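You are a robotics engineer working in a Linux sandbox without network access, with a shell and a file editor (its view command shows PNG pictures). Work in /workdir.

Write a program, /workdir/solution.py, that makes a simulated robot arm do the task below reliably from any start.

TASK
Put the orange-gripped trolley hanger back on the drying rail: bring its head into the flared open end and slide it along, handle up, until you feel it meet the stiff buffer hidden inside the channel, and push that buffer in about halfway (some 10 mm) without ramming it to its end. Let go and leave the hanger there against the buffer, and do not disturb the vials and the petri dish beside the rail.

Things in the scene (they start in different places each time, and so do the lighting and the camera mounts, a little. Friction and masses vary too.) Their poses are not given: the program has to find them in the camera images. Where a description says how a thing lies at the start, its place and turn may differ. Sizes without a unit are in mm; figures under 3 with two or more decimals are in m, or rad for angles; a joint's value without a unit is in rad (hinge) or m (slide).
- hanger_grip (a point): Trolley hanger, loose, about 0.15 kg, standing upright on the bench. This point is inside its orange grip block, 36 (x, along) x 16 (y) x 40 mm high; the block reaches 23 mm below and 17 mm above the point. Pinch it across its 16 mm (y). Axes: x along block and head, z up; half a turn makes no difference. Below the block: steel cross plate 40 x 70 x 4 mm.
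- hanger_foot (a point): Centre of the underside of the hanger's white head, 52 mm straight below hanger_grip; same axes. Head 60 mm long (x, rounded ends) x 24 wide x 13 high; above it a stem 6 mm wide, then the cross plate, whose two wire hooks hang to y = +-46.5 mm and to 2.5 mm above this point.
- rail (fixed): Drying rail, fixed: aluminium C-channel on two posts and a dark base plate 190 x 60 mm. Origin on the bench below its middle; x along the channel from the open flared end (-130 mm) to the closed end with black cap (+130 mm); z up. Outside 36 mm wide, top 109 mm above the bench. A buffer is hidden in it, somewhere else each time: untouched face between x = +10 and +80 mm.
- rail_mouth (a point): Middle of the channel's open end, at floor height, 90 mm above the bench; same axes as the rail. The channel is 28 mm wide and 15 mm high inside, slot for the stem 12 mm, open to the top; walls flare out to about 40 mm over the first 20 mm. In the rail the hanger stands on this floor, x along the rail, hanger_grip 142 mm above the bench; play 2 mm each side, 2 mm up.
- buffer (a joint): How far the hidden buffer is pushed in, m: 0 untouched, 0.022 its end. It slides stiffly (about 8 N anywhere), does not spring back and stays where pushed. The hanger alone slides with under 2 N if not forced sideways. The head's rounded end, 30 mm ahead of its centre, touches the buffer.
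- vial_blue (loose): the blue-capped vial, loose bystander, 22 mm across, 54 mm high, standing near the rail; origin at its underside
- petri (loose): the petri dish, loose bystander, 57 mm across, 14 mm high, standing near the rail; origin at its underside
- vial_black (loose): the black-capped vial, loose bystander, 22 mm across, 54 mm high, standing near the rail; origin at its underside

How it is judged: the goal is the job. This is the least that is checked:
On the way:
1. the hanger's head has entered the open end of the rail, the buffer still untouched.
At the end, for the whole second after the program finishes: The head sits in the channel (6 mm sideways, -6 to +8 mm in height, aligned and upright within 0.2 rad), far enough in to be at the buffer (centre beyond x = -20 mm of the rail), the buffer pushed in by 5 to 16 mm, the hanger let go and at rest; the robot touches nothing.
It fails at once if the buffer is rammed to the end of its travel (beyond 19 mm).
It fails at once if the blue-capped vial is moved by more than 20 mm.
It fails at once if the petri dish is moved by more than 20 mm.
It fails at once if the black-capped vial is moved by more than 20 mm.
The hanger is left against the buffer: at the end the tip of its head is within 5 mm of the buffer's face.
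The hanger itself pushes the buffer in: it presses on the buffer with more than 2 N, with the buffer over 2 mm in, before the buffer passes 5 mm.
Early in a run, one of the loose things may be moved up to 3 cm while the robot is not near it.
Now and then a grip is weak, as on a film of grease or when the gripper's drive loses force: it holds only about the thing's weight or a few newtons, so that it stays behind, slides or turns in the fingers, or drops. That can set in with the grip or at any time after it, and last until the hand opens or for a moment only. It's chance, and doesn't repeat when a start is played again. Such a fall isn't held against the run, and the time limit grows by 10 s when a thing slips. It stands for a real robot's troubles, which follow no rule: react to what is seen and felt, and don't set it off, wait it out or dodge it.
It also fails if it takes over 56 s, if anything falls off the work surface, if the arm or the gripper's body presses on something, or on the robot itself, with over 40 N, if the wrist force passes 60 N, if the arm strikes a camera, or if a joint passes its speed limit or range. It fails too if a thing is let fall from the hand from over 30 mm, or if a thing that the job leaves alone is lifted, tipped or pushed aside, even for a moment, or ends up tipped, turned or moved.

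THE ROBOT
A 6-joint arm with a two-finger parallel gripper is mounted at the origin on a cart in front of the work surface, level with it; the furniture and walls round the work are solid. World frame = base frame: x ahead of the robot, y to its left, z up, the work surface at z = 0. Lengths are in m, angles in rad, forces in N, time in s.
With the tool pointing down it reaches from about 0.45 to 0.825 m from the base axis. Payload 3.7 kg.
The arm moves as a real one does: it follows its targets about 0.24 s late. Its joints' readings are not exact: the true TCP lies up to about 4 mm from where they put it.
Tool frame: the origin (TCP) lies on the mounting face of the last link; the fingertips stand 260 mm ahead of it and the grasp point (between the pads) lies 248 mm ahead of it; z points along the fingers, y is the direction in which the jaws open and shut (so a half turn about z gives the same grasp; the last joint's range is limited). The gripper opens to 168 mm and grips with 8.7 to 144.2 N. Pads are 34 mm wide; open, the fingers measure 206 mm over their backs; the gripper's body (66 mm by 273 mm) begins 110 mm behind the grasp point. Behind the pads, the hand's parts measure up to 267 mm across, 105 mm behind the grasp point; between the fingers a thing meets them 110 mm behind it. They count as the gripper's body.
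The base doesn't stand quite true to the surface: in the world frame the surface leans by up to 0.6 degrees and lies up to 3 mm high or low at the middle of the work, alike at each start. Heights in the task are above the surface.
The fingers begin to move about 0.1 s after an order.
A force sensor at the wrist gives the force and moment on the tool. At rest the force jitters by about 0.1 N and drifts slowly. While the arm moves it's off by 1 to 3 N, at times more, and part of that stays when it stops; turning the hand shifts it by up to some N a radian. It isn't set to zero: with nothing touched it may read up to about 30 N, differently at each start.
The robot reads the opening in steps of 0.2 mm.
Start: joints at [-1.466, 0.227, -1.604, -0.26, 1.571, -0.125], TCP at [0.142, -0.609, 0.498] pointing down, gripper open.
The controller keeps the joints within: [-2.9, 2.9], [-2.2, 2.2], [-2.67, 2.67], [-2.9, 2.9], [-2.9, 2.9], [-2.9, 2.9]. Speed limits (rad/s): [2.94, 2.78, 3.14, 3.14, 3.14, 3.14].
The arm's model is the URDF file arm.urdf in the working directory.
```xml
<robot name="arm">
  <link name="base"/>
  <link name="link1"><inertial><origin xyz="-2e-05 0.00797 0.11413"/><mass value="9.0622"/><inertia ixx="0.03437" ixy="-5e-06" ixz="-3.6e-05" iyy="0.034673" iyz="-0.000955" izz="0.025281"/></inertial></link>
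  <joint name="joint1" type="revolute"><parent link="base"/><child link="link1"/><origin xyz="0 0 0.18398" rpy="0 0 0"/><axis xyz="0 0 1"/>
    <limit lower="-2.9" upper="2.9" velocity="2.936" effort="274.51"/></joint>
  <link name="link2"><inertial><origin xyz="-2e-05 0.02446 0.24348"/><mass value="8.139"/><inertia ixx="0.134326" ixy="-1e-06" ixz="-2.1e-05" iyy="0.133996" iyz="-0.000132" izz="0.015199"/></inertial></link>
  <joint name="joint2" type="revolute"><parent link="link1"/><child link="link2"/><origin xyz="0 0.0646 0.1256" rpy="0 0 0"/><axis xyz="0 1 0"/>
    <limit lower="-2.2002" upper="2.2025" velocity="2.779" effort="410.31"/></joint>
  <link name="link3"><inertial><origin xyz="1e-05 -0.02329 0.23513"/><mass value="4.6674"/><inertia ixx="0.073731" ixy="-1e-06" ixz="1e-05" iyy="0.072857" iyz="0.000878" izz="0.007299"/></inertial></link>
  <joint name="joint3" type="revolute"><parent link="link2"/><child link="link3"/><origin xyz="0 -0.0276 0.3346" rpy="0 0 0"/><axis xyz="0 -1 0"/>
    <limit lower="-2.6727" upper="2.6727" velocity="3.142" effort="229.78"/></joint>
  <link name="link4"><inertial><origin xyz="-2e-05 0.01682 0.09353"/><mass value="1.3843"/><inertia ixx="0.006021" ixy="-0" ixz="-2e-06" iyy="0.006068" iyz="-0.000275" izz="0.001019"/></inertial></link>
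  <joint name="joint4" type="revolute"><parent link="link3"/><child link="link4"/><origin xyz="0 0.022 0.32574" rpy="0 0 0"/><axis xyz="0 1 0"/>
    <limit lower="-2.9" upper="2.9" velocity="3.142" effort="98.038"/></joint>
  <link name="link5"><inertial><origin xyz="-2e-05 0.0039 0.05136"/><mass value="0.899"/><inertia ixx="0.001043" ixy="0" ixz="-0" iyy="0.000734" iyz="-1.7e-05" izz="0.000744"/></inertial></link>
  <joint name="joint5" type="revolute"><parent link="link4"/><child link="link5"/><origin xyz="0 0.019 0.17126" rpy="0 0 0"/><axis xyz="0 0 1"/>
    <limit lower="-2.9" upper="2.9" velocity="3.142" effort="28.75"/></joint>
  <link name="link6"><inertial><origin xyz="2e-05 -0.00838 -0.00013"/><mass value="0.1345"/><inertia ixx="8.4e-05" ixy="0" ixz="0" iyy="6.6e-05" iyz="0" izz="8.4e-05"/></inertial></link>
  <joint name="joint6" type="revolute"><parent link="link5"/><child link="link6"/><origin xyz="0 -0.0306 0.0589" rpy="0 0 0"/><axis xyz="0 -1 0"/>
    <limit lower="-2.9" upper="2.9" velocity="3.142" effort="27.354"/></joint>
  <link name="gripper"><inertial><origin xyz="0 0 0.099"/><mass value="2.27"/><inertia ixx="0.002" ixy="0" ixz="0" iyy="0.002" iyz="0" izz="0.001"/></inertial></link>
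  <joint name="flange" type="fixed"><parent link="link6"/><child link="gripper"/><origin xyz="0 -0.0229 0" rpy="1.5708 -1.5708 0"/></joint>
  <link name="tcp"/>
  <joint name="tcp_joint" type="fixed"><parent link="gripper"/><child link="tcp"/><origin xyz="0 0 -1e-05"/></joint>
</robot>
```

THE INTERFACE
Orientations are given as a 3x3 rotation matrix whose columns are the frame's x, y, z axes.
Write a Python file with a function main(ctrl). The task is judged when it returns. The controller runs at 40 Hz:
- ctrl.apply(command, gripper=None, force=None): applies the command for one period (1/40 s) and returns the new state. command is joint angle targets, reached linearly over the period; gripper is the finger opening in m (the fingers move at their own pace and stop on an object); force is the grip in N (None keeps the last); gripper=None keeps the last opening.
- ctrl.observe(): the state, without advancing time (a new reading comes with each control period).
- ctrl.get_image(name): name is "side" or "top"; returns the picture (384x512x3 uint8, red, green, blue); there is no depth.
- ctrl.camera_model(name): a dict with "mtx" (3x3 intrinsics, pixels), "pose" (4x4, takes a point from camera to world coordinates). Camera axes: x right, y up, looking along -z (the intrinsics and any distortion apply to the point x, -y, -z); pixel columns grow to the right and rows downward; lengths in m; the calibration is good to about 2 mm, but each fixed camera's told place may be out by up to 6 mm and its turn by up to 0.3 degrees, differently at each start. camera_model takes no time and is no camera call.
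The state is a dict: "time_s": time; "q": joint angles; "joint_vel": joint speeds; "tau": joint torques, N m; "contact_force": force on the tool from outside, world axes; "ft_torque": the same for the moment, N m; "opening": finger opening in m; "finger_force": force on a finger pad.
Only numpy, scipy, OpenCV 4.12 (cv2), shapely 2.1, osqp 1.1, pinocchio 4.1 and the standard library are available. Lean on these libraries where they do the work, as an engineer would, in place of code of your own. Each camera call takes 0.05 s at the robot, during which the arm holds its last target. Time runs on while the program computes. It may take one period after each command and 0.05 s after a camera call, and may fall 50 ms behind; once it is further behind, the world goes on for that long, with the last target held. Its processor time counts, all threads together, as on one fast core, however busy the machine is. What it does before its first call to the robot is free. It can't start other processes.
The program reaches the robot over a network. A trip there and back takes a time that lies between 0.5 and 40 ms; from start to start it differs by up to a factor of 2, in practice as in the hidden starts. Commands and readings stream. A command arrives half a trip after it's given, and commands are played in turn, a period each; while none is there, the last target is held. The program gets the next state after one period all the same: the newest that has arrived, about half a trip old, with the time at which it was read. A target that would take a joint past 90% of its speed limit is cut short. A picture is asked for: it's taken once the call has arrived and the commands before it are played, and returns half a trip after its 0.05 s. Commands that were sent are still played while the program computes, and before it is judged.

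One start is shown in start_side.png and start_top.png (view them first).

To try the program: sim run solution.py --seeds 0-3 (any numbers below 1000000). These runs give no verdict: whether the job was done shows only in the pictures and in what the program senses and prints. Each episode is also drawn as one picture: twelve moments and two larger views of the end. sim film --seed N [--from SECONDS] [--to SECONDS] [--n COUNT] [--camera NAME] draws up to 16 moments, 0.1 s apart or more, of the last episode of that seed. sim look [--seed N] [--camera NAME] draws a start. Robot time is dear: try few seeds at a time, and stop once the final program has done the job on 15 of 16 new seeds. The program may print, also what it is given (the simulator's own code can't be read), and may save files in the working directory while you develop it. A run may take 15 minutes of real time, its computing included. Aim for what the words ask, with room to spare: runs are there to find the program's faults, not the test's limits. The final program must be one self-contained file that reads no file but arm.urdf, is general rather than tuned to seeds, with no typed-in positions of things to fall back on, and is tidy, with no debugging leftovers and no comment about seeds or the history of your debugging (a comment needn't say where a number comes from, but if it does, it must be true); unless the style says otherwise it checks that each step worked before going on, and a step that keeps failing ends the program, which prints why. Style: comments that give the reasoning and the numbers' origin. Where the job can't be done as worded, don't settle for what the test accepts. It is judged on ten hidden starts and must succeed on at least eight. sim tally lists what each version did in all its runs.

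View /workdir/start_side.png

View /workdir/start_top.png

```bash
cd /workdir; ls -la; sim --help; cat arm.urdf | head -50; nproc; which python python3; python3 -c "import cv2,scipy,pinocchio;print(cv2.__version__)"
```

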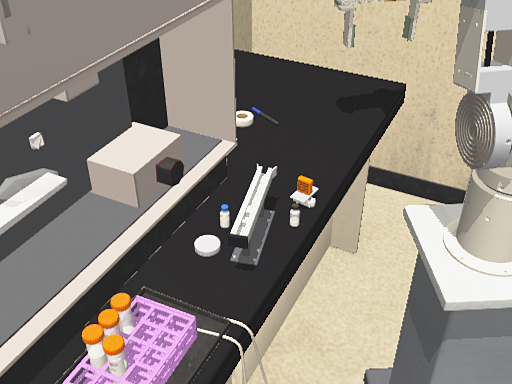

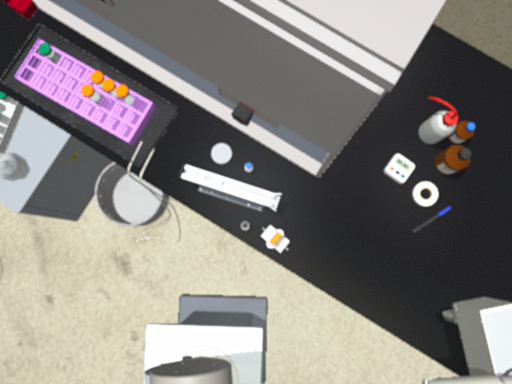

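```text
total 592
drwxr-xr-x  3 agent agent   4096 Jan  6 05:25 .
drwxr-xr-x 23 root  root    4096 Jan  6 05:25 ..
-rw-r--r--  1 agent agent   3054 Jan  1  1970 arm.urdf
drwxr-xr-x  2 agent agent   4096 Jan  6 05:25 pics
-rw-r--r--  1 agent agent 282558 Jan  1  1970 start_side.png
-rw-r--r--  1 agent agent 303383 Jan  1  1970 start_top.png
usage: sim [-h] {run,look,film,tally} ...

positional arguments:
  {run,look,film,tally}

options:
  -h, --help            show this help message and exit
<robot name="arm">
  <link name="base"/>
  <link name="link1"><inertial><origin xyz="-2e-05 0.00797 0.11413"/><mass value="9.0622"/><inertia ixx="0.03437" ixy="-5e-06" ixz="-3.6e-05" iyy="0.034673" iyz="-0.000955" izz="0.025281"/></inertial></link>
  <joint name="joint1" type="revolute"><parent link="base"/><child link="link1"/><origin xyz="0 0 0.18398" rpy="0 0 0"/><axis xyz="0 0 1"/>
    <limit lower="-2.9" upper="2.9" velocity="2.936" effort="274.51"/></joint>
  <link name="link2"><inertial><origin xyz="-2e-05 0.02446 0.24348"/><mass value="8.139"/><inertia ixx="0.134326" ixy="-1e-06" ixz="-2.1e-05" iyy="0.133996" iyz="-0.000132" izz="0.015199"/></inertial></link>
  <joint name="joint2" type="revolute"><parent link="link1"/><child link="link2"/><origin xyz="0 0.0646 0.1256" rpy="0 0 0"/><axis xyz="0 1 0"/>
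    <limit lower="-2.2002" upper="2.2025" velocity="2.779" effort="410.31"/></joint>
  <link name="link3"><inertial><origin xyz="1e-05 -0.02329 0.23513"/><mass value="4.6674"/><inertia ixx="0.073731" ixy="-1e-06" ixz="1e-05" iyy="0.072857" iyz="0.000878" izz="0.007299"/></inertial></link>
  <joint name="joint3" type="revolute"><parent link="link2"/><child link="link3"/><origin xyz="0 -0.0276 0.3346" rpy="0 0 0"/><axis xyz="0 -1 0"/>
    <limit lower="-2.6727" upper="2.6727" velocity="3.142" effort="229.78"/></joint>
  <link name="link4"><inertial><origin xyz="-2e-05 0.01682 0.09353"/><mass value="1.3843"/><inertia ixx="0.006021" ixy="-0" ixz="-2e-06" iyy="0.006068" iyz="-0.000275" izz="0.001019"/></inertial></link>
  <joint name="joint4" type="revolute"><parent link="link3"/><child link="link4"/><origin xyz="0 0.022 0.32574" rpy="0 0 0"/><axis xyz="0 1 0"/>
    <limit lower="-2.9" upper="2.9" velocity="3.142" effort="98.038"/></joint>
  <link name="link5"><inertial><origin xyz="-2e-05 0.0039 0.05136"/><mass value="0.899"/><inertia ixx="0.001043" ixy="0" ixz="-0" iyy="0.000734" iyz="-1.7e-05" izz="0.000744"/></inertial></link>
  <joint name="joint5" type="revolute"><parent link="link4"/><child link="link5"/><origin xyz="0 0.019 0.17126" rpy="0 0 0"/><axis xyz="0 0 1"/>
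    <limit lower="-2.9" upper="2.9" velocity="3.142" effort="28.75"/></joint>
  <link name="link6"><inertial><origin xyz="2e-05 -0.00838 -0.00013"/><mass value="0.1345"/><inertia ixx="8.4e-05" ixy="0" ixz="0" iyy="6.6e-05" iyz="0" izz="8.4e-05"/></inertial></link>
  <joint name="joint6" type="revolute"><parent link="link5"/><child link="link6"/><origin xyz="0 -0.0306 0.0589" rpy="0 0 0"/><axis xyz="0 -1 0"/>
    <limit lower="-2.9" upper="2.9" velocity="3.142" effort="27.354"/></joint>
  <link name="gripper"><inertial><origin xyz="0 0 0.099"/><mass value="2.27"/><inertia ixx="0.002" ixy="0" ixz="0" iyy="0.002" iyz="0" izz="0.001"/></inertial></link>
  <joint name="flange" type="fixed"><parent link="link6"/><child link="gripper"/><origin xyz="0 -0.0229 0" rpy="1.5708 -1.5708 0"/></joint>
  <link name="tcp"/>
  <joint name="tcp_joint" type="fixed"><parent link="gripper"/><child link="tcp"/><origin xyz="0 0 -1e-05"/></joint>
</robot>4
/bin/python
/bin/python3
4.12.0
```

```bash
cd /workdir; sim run --help; sim look --help; sim film --help; ls pics
cat > cap.py <<'E'
import numpy as np, cv2, pickle, time, os
def main(ctrl):
    d={}
    for n in ("side","top"):
        d[n]=[ctrl.get_image(n) for _ in range(3)]
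        d[n+"_m"]=ctrl.camera_model(n)
    d['s']=ctrl.observe()
    print(d['s'],d['side_m'],d['top_m'])
    k=len([f for f in os.listdir('/workdir/data')])
    pickle.dump(d,open('/workdir/data/c%02d.pkl'%k,'wb'))
E
mkdir -p data; time sim run cap.py --seeds 0; ls data pics
```

```text
usage: sim run [-h] [--seeds SEEDS] [--film] program

positional arguments:
  program

options:
  -h, --help     show this help message and exit
  --seeds SEEDS
  --film
usage: sim look [-h] [--seed SEED] [--camera CAMERA]

options:
  -h, --help       show this help message and exit
  --seed SEED
  --camera CAMERA
usage: sim film [-h] [--seed SEED] [--from START] [--to STOP] [--n N]
                [--camera CAMERA]

options:
  -h, --help       show this help message and exit
  --seed SEED
  --from START
  --to STOP
  --n N
  --camera CAMERA
seed 0: ran (1.72 s)
  peaks (forces smoothed over 0.04 s; joint_speed as a share of its limit): {'wrist_N': 0.03, 'joint_speed': 0.0}
  printed:
    {'time_s': 0.4083, 'q': array([-1.46610021,  0.22723171, -1.60495743, -0.25953561,  1.57080122,
           -0.12510211]), 'joint_vel': array([ 0.00036529, -0.00083514,  0.0003282 ,  0.00253875,  0.00079673,
           -0.00067108]), 'tau': array([ 1.87247313e-02, -4.48319529e+01,  3.35411183e+01, -8.79019566e+00,
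           -9.67536611e-03, -2.59456423e-02]), 'contact_force': array([  5.52710616,  11.12468148, -18.79092607]), 'ft_torque': array([ 0.39589624, -0.02113639,  0.10988787]), 'finger_force': 0.0, 'opening': 0.168084} {'mtx': array([[573.44660624,   0.        , 266.6691001 ],
           [  0.        , 573.44660624, 189.88129554],
           [  0.        ,   0.        ,   1.        ]]), 'pose': array([[-0.99618171, -0.05901621,  0.06433579,  0.57296235],
           [ 0.08650402, -0.56769419,  0.81868209,  0.9218105 ],
           [-0.01179246,  0.82112142,  0.57063171,  0.83962504],
           [ 0.        ,  0.        ,  0.        ,  1.        ]])} {'mtx': array([[506.97543836,   0.        , 258.42258484],
           [  0.        , 506.97543836, 196.08496158],
           [  0.        ,   0.        ,   1.        ]]), 'pose': array([[ 0.00265638,  0.99395931, -0.10971707,  0.36260359],
           [-0.99997693,  0.00332617,  0.00592218, -0.1290733 ],
           [ 0.00625134,  0.10969881,  0.99394522,  1.38782506],
           [ 0.        ,  0.        ,  0.        ,  1.        ]])}
1 run
data:
c00.pkl

pics:

real	0m5.200s
user	0m0.023s
sys	0m0.004s
```

```bash
cd /workdir; sim run cap.py --seeds 1-11 | grep -v "^ " ; sim look --seed 1; sim look --seed 1 --camera top; ls pics data; sim tally
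```

```text
seed 1: ran (1.7 s)
seed 2: ran (1.69 s)
seed 3: ran (1.72 s)
seed 4: ran (1.71 s)
seed 5: ran (1.72 s)
seed 6: ran (1.74 s)
seed 7: ran (1.72 s)
seed 8: ran (1.73 s)
seed 9: ran (1.73 s)
seed 10: ran (1.75 s)
seed 11: ran (1.69 s)
11 run
picture: /workdir/pics/look_1.png
picture: /workdir/pics/look_2.png
data:
c00.pkl
c01.pkl
c02.pkl
c03.pkl
c04.pkl
c05.pkl
c06.pkl
c07.pkl
c08.pkl
c09.pkl
c10.pkl
c11.pkl

pics:
look_1.png
look_2.png
version 1, cap.py: 12 runs, on seeds 0-11; peak wrist force 0 N, highest fall 0 mm, largest shift of a thing to be left alone 0 mm
The program as it stands hasn't run.
```

```bash
cd /workdir; cat > mont.py <<'E'
import pickle,cv2,numpy as np
D=[pickle.load(open('data/c%02d.pkl'%k,'rb')) for k in range(12)]
for n,(x0,y0,w,h) in dict(top=(140,110,200,170),side=(160,130,200,170)).items():
    t=[cv2.resize(d[n][0][y0:y0+h,x0:x0+w,::-1],None,fx=2.5,fy=2.5,interpolation=cv2.INTER_CUBIC) for d in D]
    cv2.imwrite('m_%s.png'%n,np.vstack([np.hstack(t[i:i+4]) for i in (0,4,8)]))
for d in D: print(d['top_m']['pose'][:3,3].round(3),d['side_m']['pose'][:3,3].round(3),d['top_m']['mtx'][0],np.std(d['top'][0].astype(float)-d['top'][1]),np.std(d['side'][0].astype(float)-d['side'][1]))
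E
python mont.py
```

View /workdir/m_top.png

View /workdir/m_side.png

```text
[ 0.363 -0.129  1.388] [0.573 0.922 0.84 ] [506.97543836   0.         258.42258484] 2.07147089377303 0.8557086335984257
[ 0.362 -0.14   1.383] [0.591 0.927 0.863] [506.97543836   0.         258.42258484] 2.1779514676860114 0.9006897343518777
[ 0.364 -0.148  1.407] [0.573 0.919 0.855] [506.97543836   0.         258.42258484] 2.1132290828741347 0.8923447287655272
[ 0.365 -0.142  1.38 ] [0.58  0.928 0.863] [506.97543836   0.         258.42258484] 2.075110207595264 0.8360125387904015
[ 0.349 -0.147  1.412] [0.596 0.922 0.858] [506.97543836   0.         258.42258484] 2.157355632178096 0.9198515713839931
[ 0.339 -0.141  1.41 ] [0.601 0.917 0.849] [506.97543836   0.         258.42258484] 2.082440368289826 0.9313489978896917
[ 0.347 -0.16   1.411] [0.576 0.917 0.864] [506.97543836   0.         258.42258484] 2.128426042057795 0.9127960126571979
[ 0.364 -0.131  1.38 ] [0.575 0.903 0.834] [506.97543836   0.         258.42258484] 2.1287554001423854 0.921147309033401
[ 0.338 -0.135  1.402] [0.601 0.93  0.857] [506.97543836   0.         258.42258484] 2.122032070058059 0.8452437468140758
[ 0.352 -0.145  1.414] [0.588 0.942 0.839] [506.97543836   0.         258.42258484] 2.047060327879232 0.8260437444809681
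[ 0.34  -0.143  1.381] [0.578 0.919 0.845] [506.97543836   0.         258.42258484] 2.1680473091445402 0.888957842888408
[ 0.337 -0.146  1.407] [0.592 0.902 0.847] [506.97543836   0.         258.42258484] 2.1433622943296773 0.8566481074908109
```

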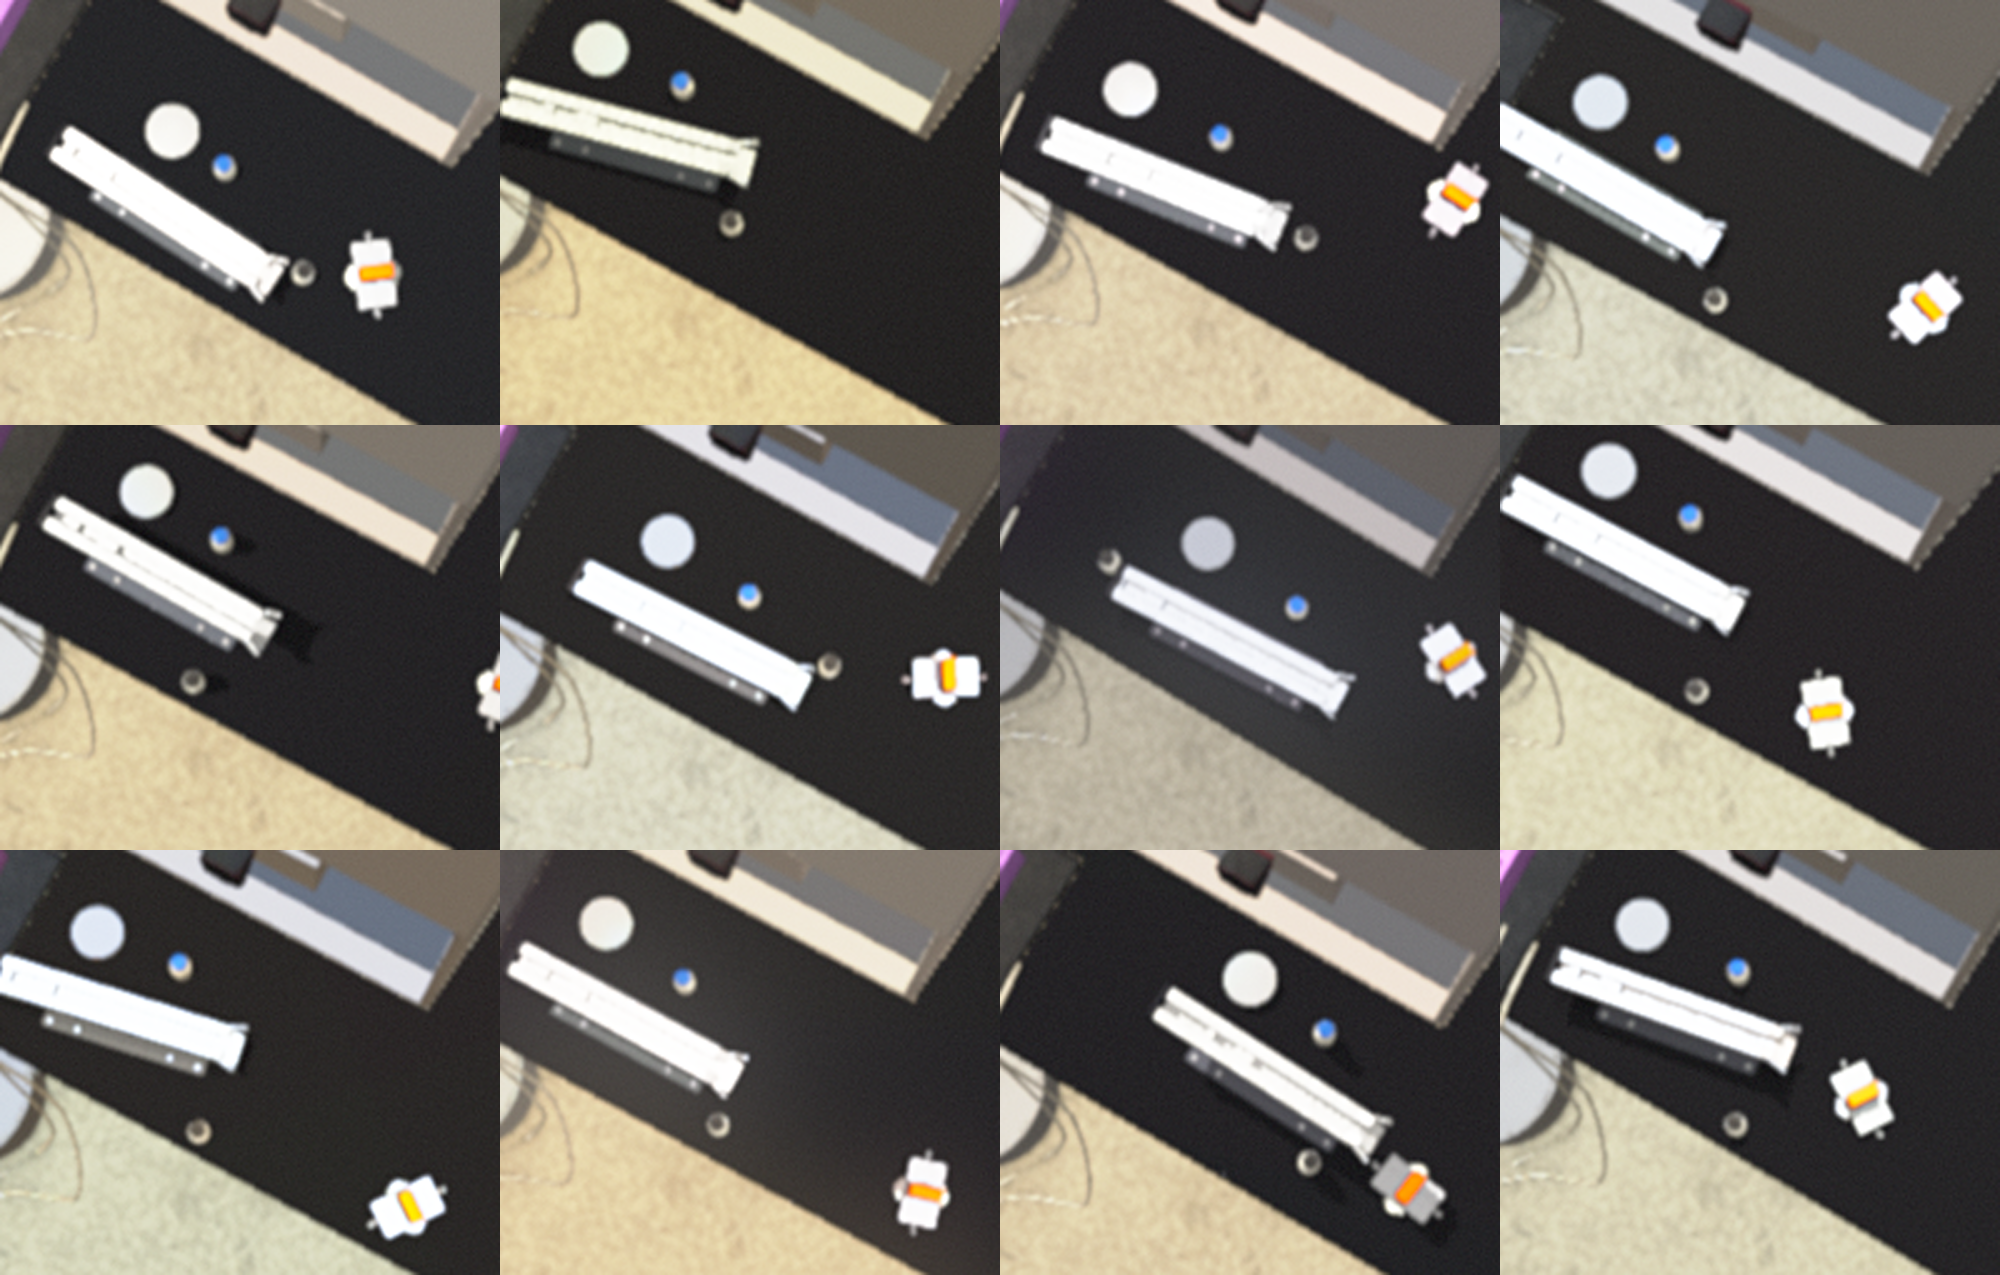

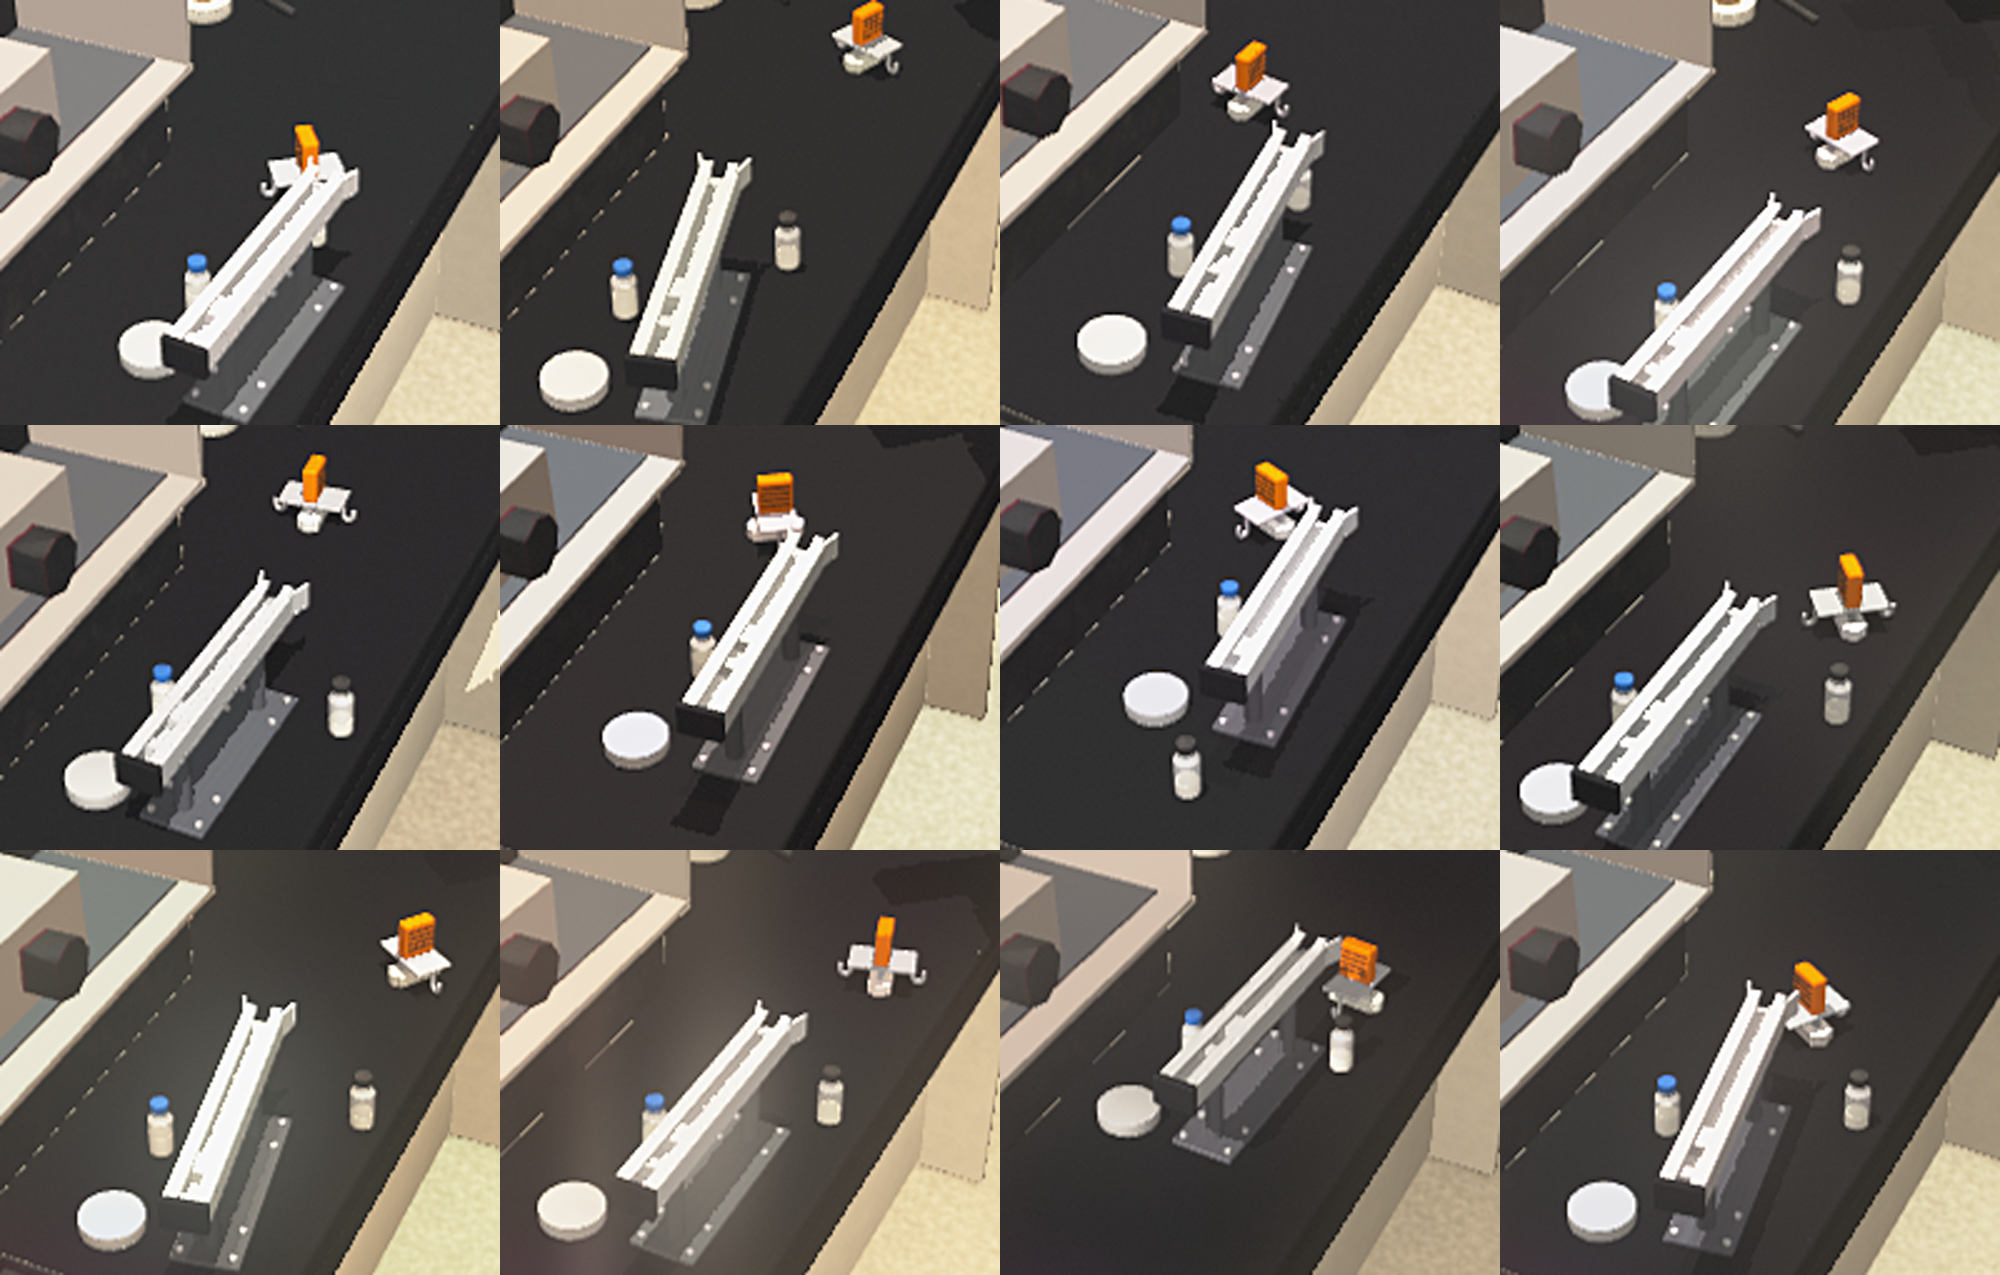

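```bash
cd /workdir; cat > z.py <<'E'
import pickle,cv2,numpy as np
D=[pickle.load(open('data/c%02d.pkl'%k,'rb')) for k in range(12)]
def c(k,n,x0,y0,w,h,s=8): return cv2.resize(np.mean(D[k][n],0).astype('uint8')[y0:y0+h,x0:x0+w,::-1],None,fx=s,fy=s,interpolation=cv2.INTER_NEAREST)
cv2.imwrite('z.png',np.vstack([np.hstack([c(1,'side',200,175,125,125),c(10,'side',215,145,125,125)]),np.hstack([c(1,'top',132,120,125,80),c(10,'top',195,160,125,80)])]))
cv2.imwrite('z2.png',np.vstack([np.hstack([cv2.resize(D[k][n][0][:,:,::-1],None,fx=1.9,fy=1.9) for n in ('top','side')]) for k in (1,6)]))
E
python z.py
```

View /workdir/z.png

View /workdir/z2.png

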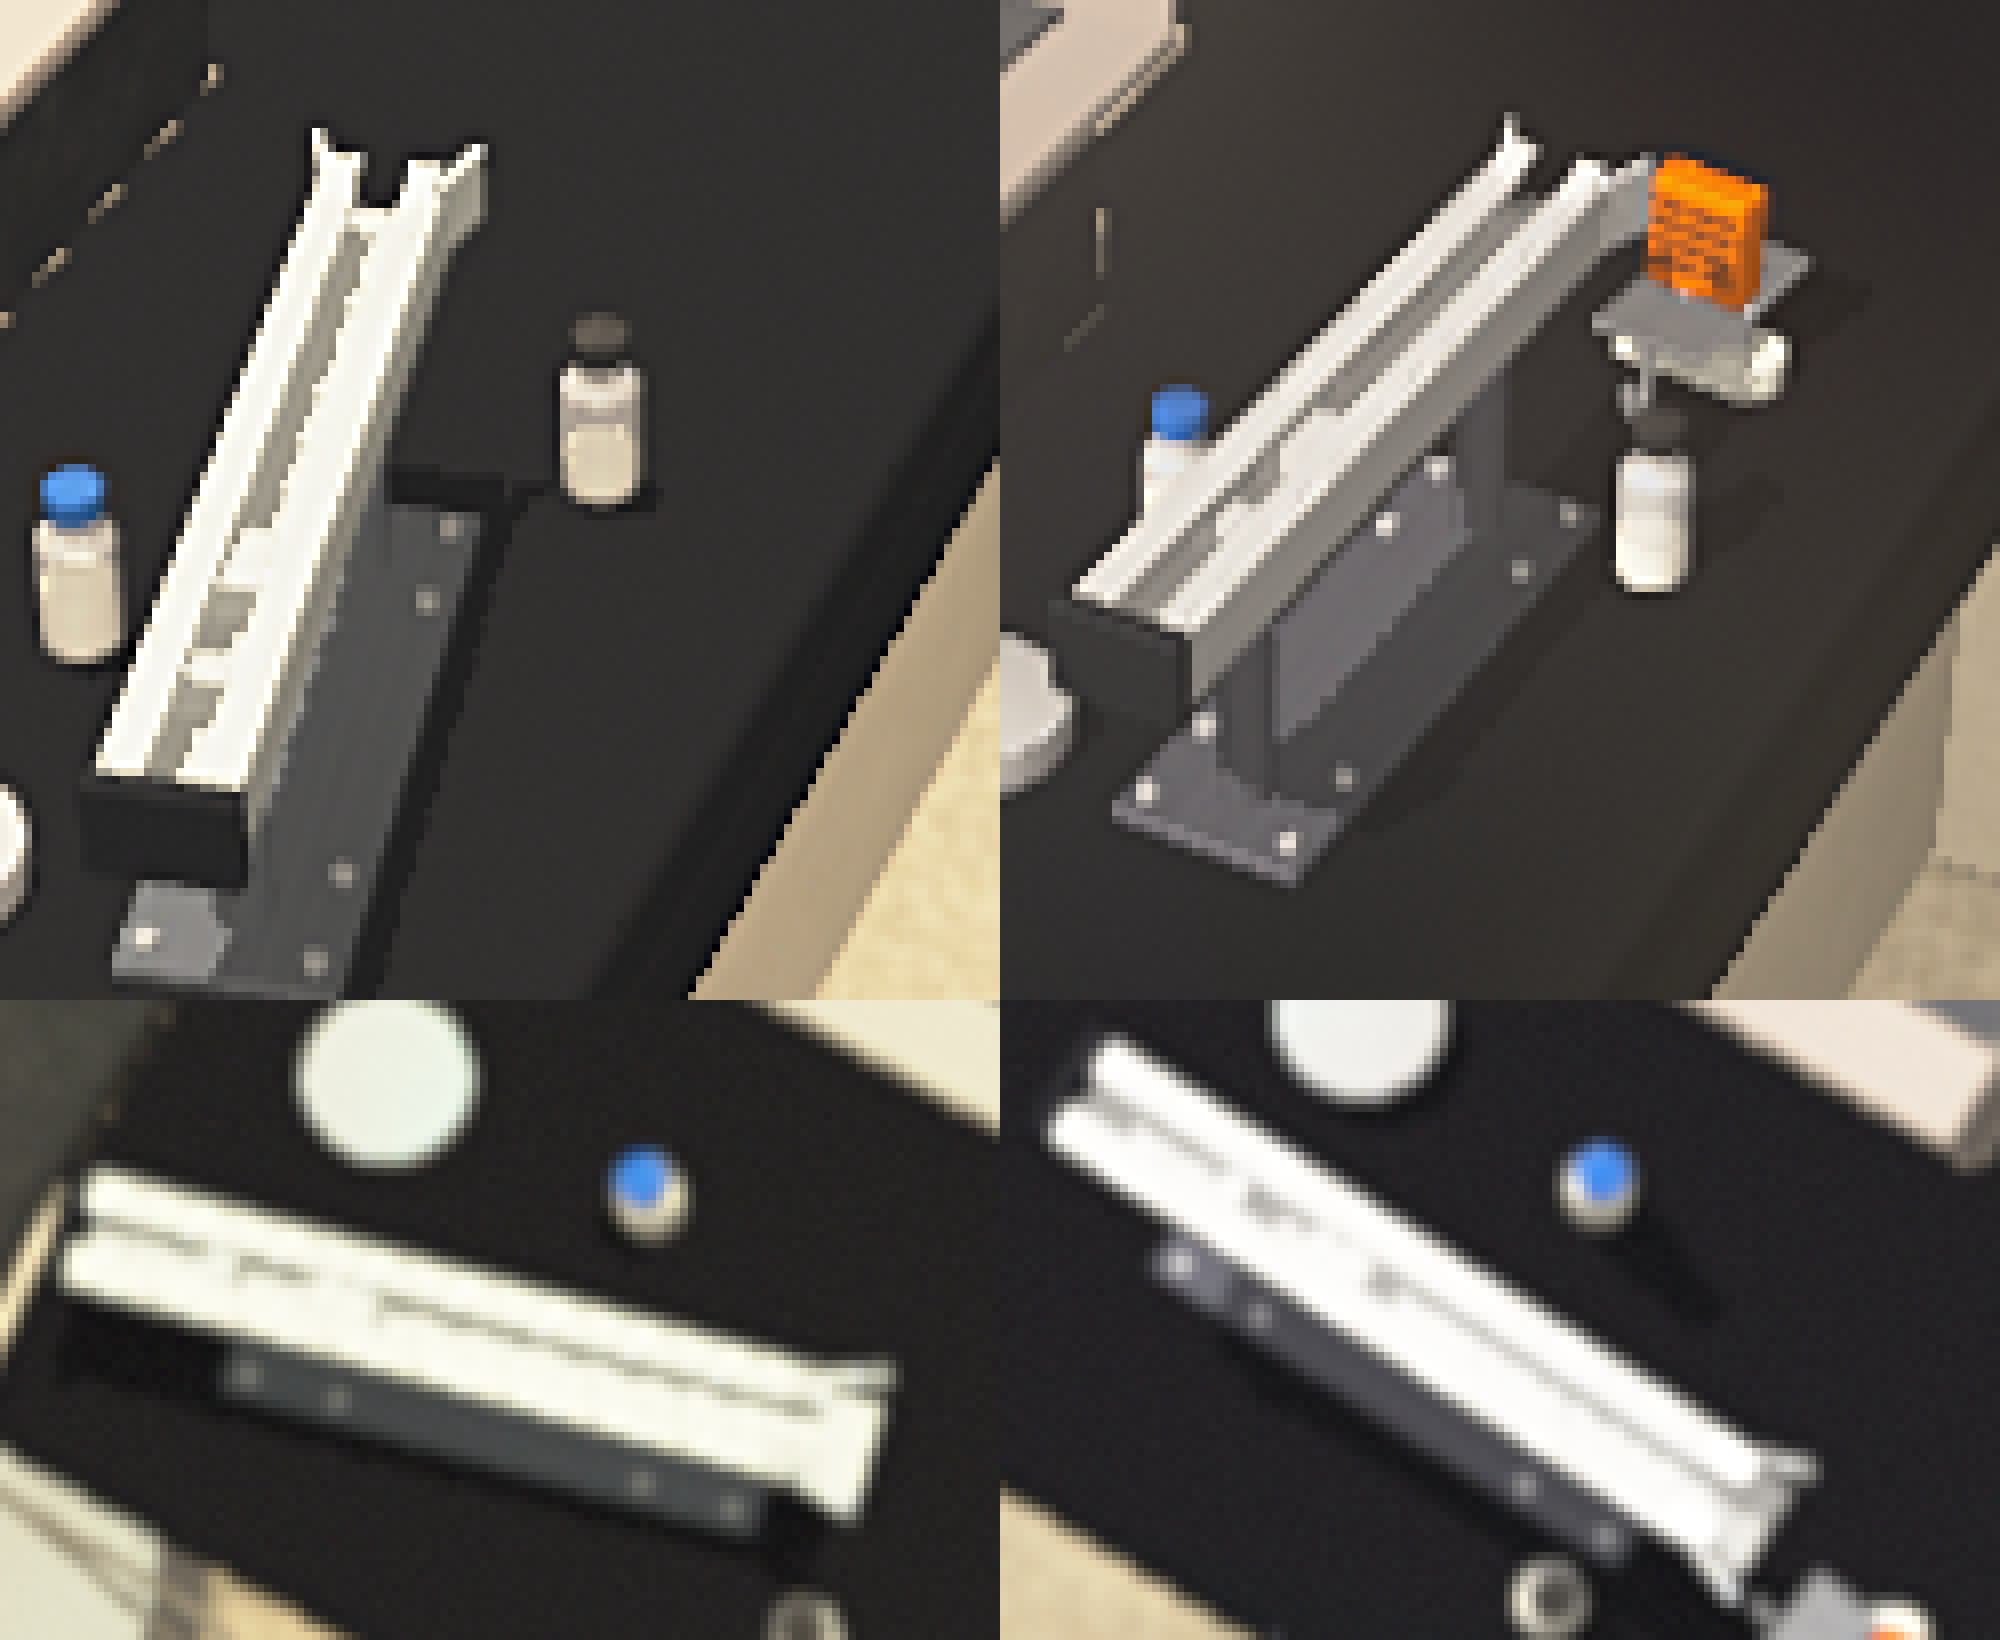

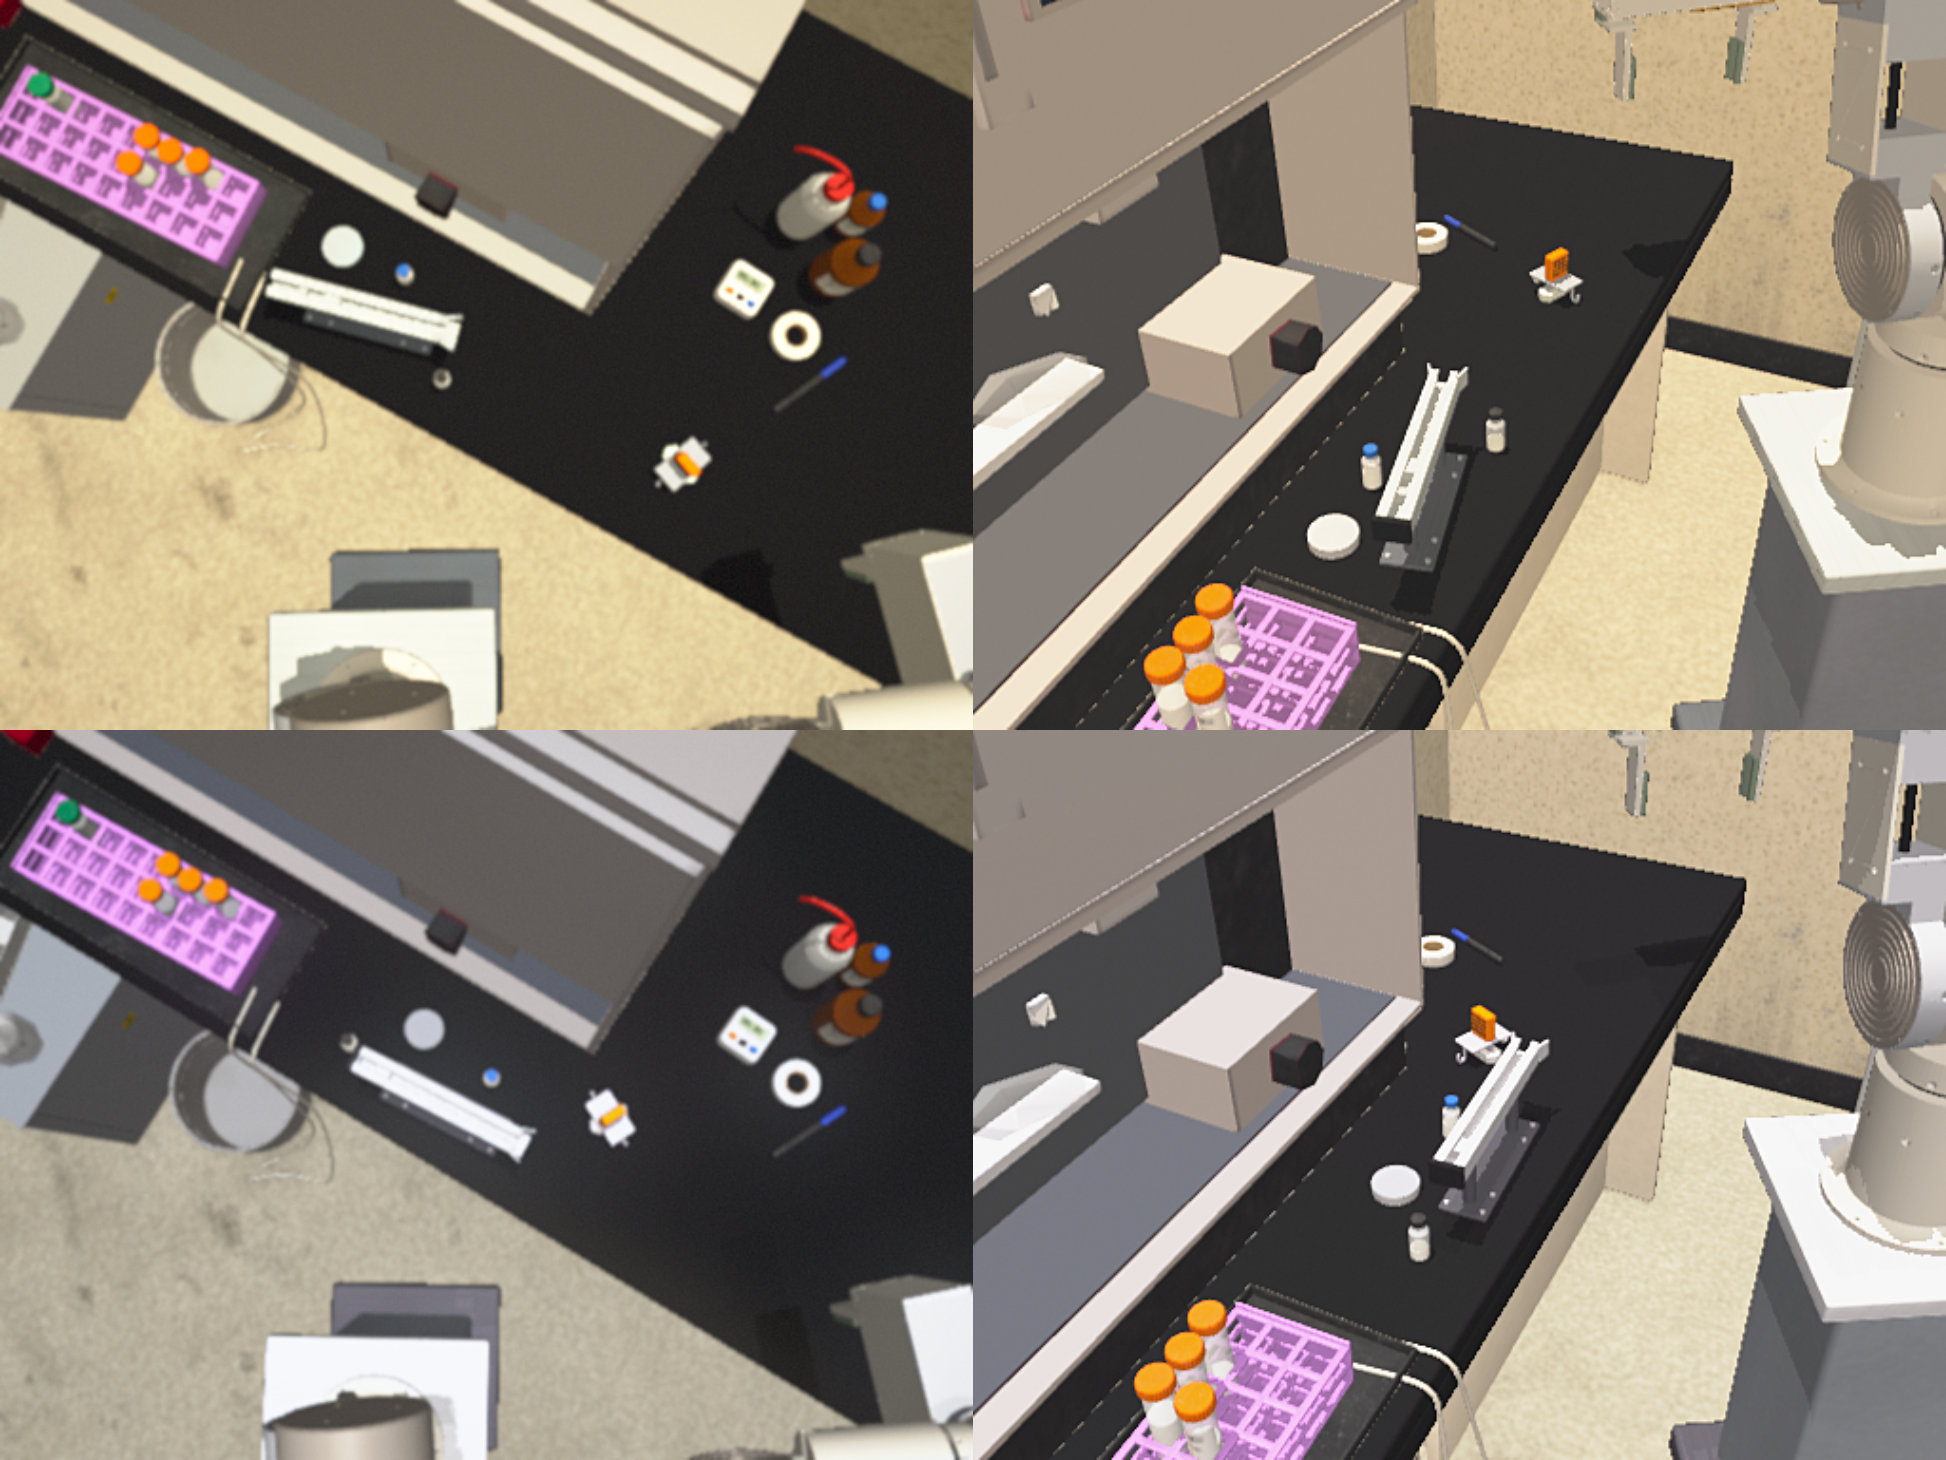

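```bash
cd /workdir; cat > g.py <<'E'
import pickle,cv2,numpy as np
D=[pickle.load(open('data/c%02d.pkl'%k,'rb')) for k in range(12)]
def ray(m,u,v):
    K=m['mtx'];P=m['pose'];d=np.array([(u-K[0,2])/K[0,0],-(v-K[1,2])/K[1,1],-1]);return P[:3,3],P[:3,:3]@d
def tri(d,a,b):
    o1,d1=ray(d['top_m'],*a);o2,d2=ray(d['side_m'],*b)
    t=np.linalg.lstsq(np.c_[d1,-d2],o2-o1,rcond=None)[0];p,q=o1+t[0]*d1,o2+t[1]*d2
    return ((p+q)/2).round(3),np.linalg.norm(p-q).round(4)
def pl(m,u,v,z):
    o,d=ray(m,u,v);return (o+d*(z-o[2])/d[2]).round(3)
if __name__=='__main__':
    d=D[1];f=lambda x,y:(x/1.9,y/1.9);g=lambda x,y:((x-973)/1.9,y/1.9)
    print('sill corner',tri(d,f(590,312),g(1418,292)))
    print('knob',tri(d,f(437,192),g(1300,345)))
    print('hood top corner?',tri(d,f(722,130),g(1412,2)))
    print('sill',pl(d['top_m'],*f(200,105),.09),pl(d['top_m'],*f(590,312),.09))
    print('mouth',tri(d,f(458,332),g(1447,372)),'cap',tri(d,f(270,285),g(1392,517)))
    print('hanger',tri(d,f(688,465),g(1557,253)))
    print('bench edge',pl(d['top_m'],*f(300,368),0),pl(d['top_m'],*f(880,683),0))
    for k in (1,):
        cv2.imwrite('z.png',np.hstack([cv2.resize(D[k]['top'][0][0:200,150:450,::-1],None,fx=3.3,fy=3.3),cv2.resize(D[k]['side'][0][0:200,0:300,::-1],None,fx=3.3,fy=3.3)]))
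E
python g.py; sim look --seed 1 --camera x
```

View /workdir/pics/look_1.png

View /workdir/z.png

```text
sill corner (array([ 0.552, -0.288,  0.105]), np.float64(0.0031))
knob (array([ 0.697, -0.088,  0.171]), np.float64(0.0057))
hood top corner? (array([ 0.602, -0.36 ,  0.486]), np.float64(0.1276))
sill [0.85  0.239 0.09 ] [ 0.553 -0.29   0.09 ]
mouth (array([ 0.528, -0.111,  0.102]), np.float64(0.0023)) cap (array([0.598, 0.138, 0.111]), np.float64(0.0093))
hanger (array([ 0.346, -0.419,  0.075]), np.float64(0.004))
bench edge [0.492 0.12  0.   ] [ 0.032 -0.694  0.   ]
refused: cameras: side, top
```

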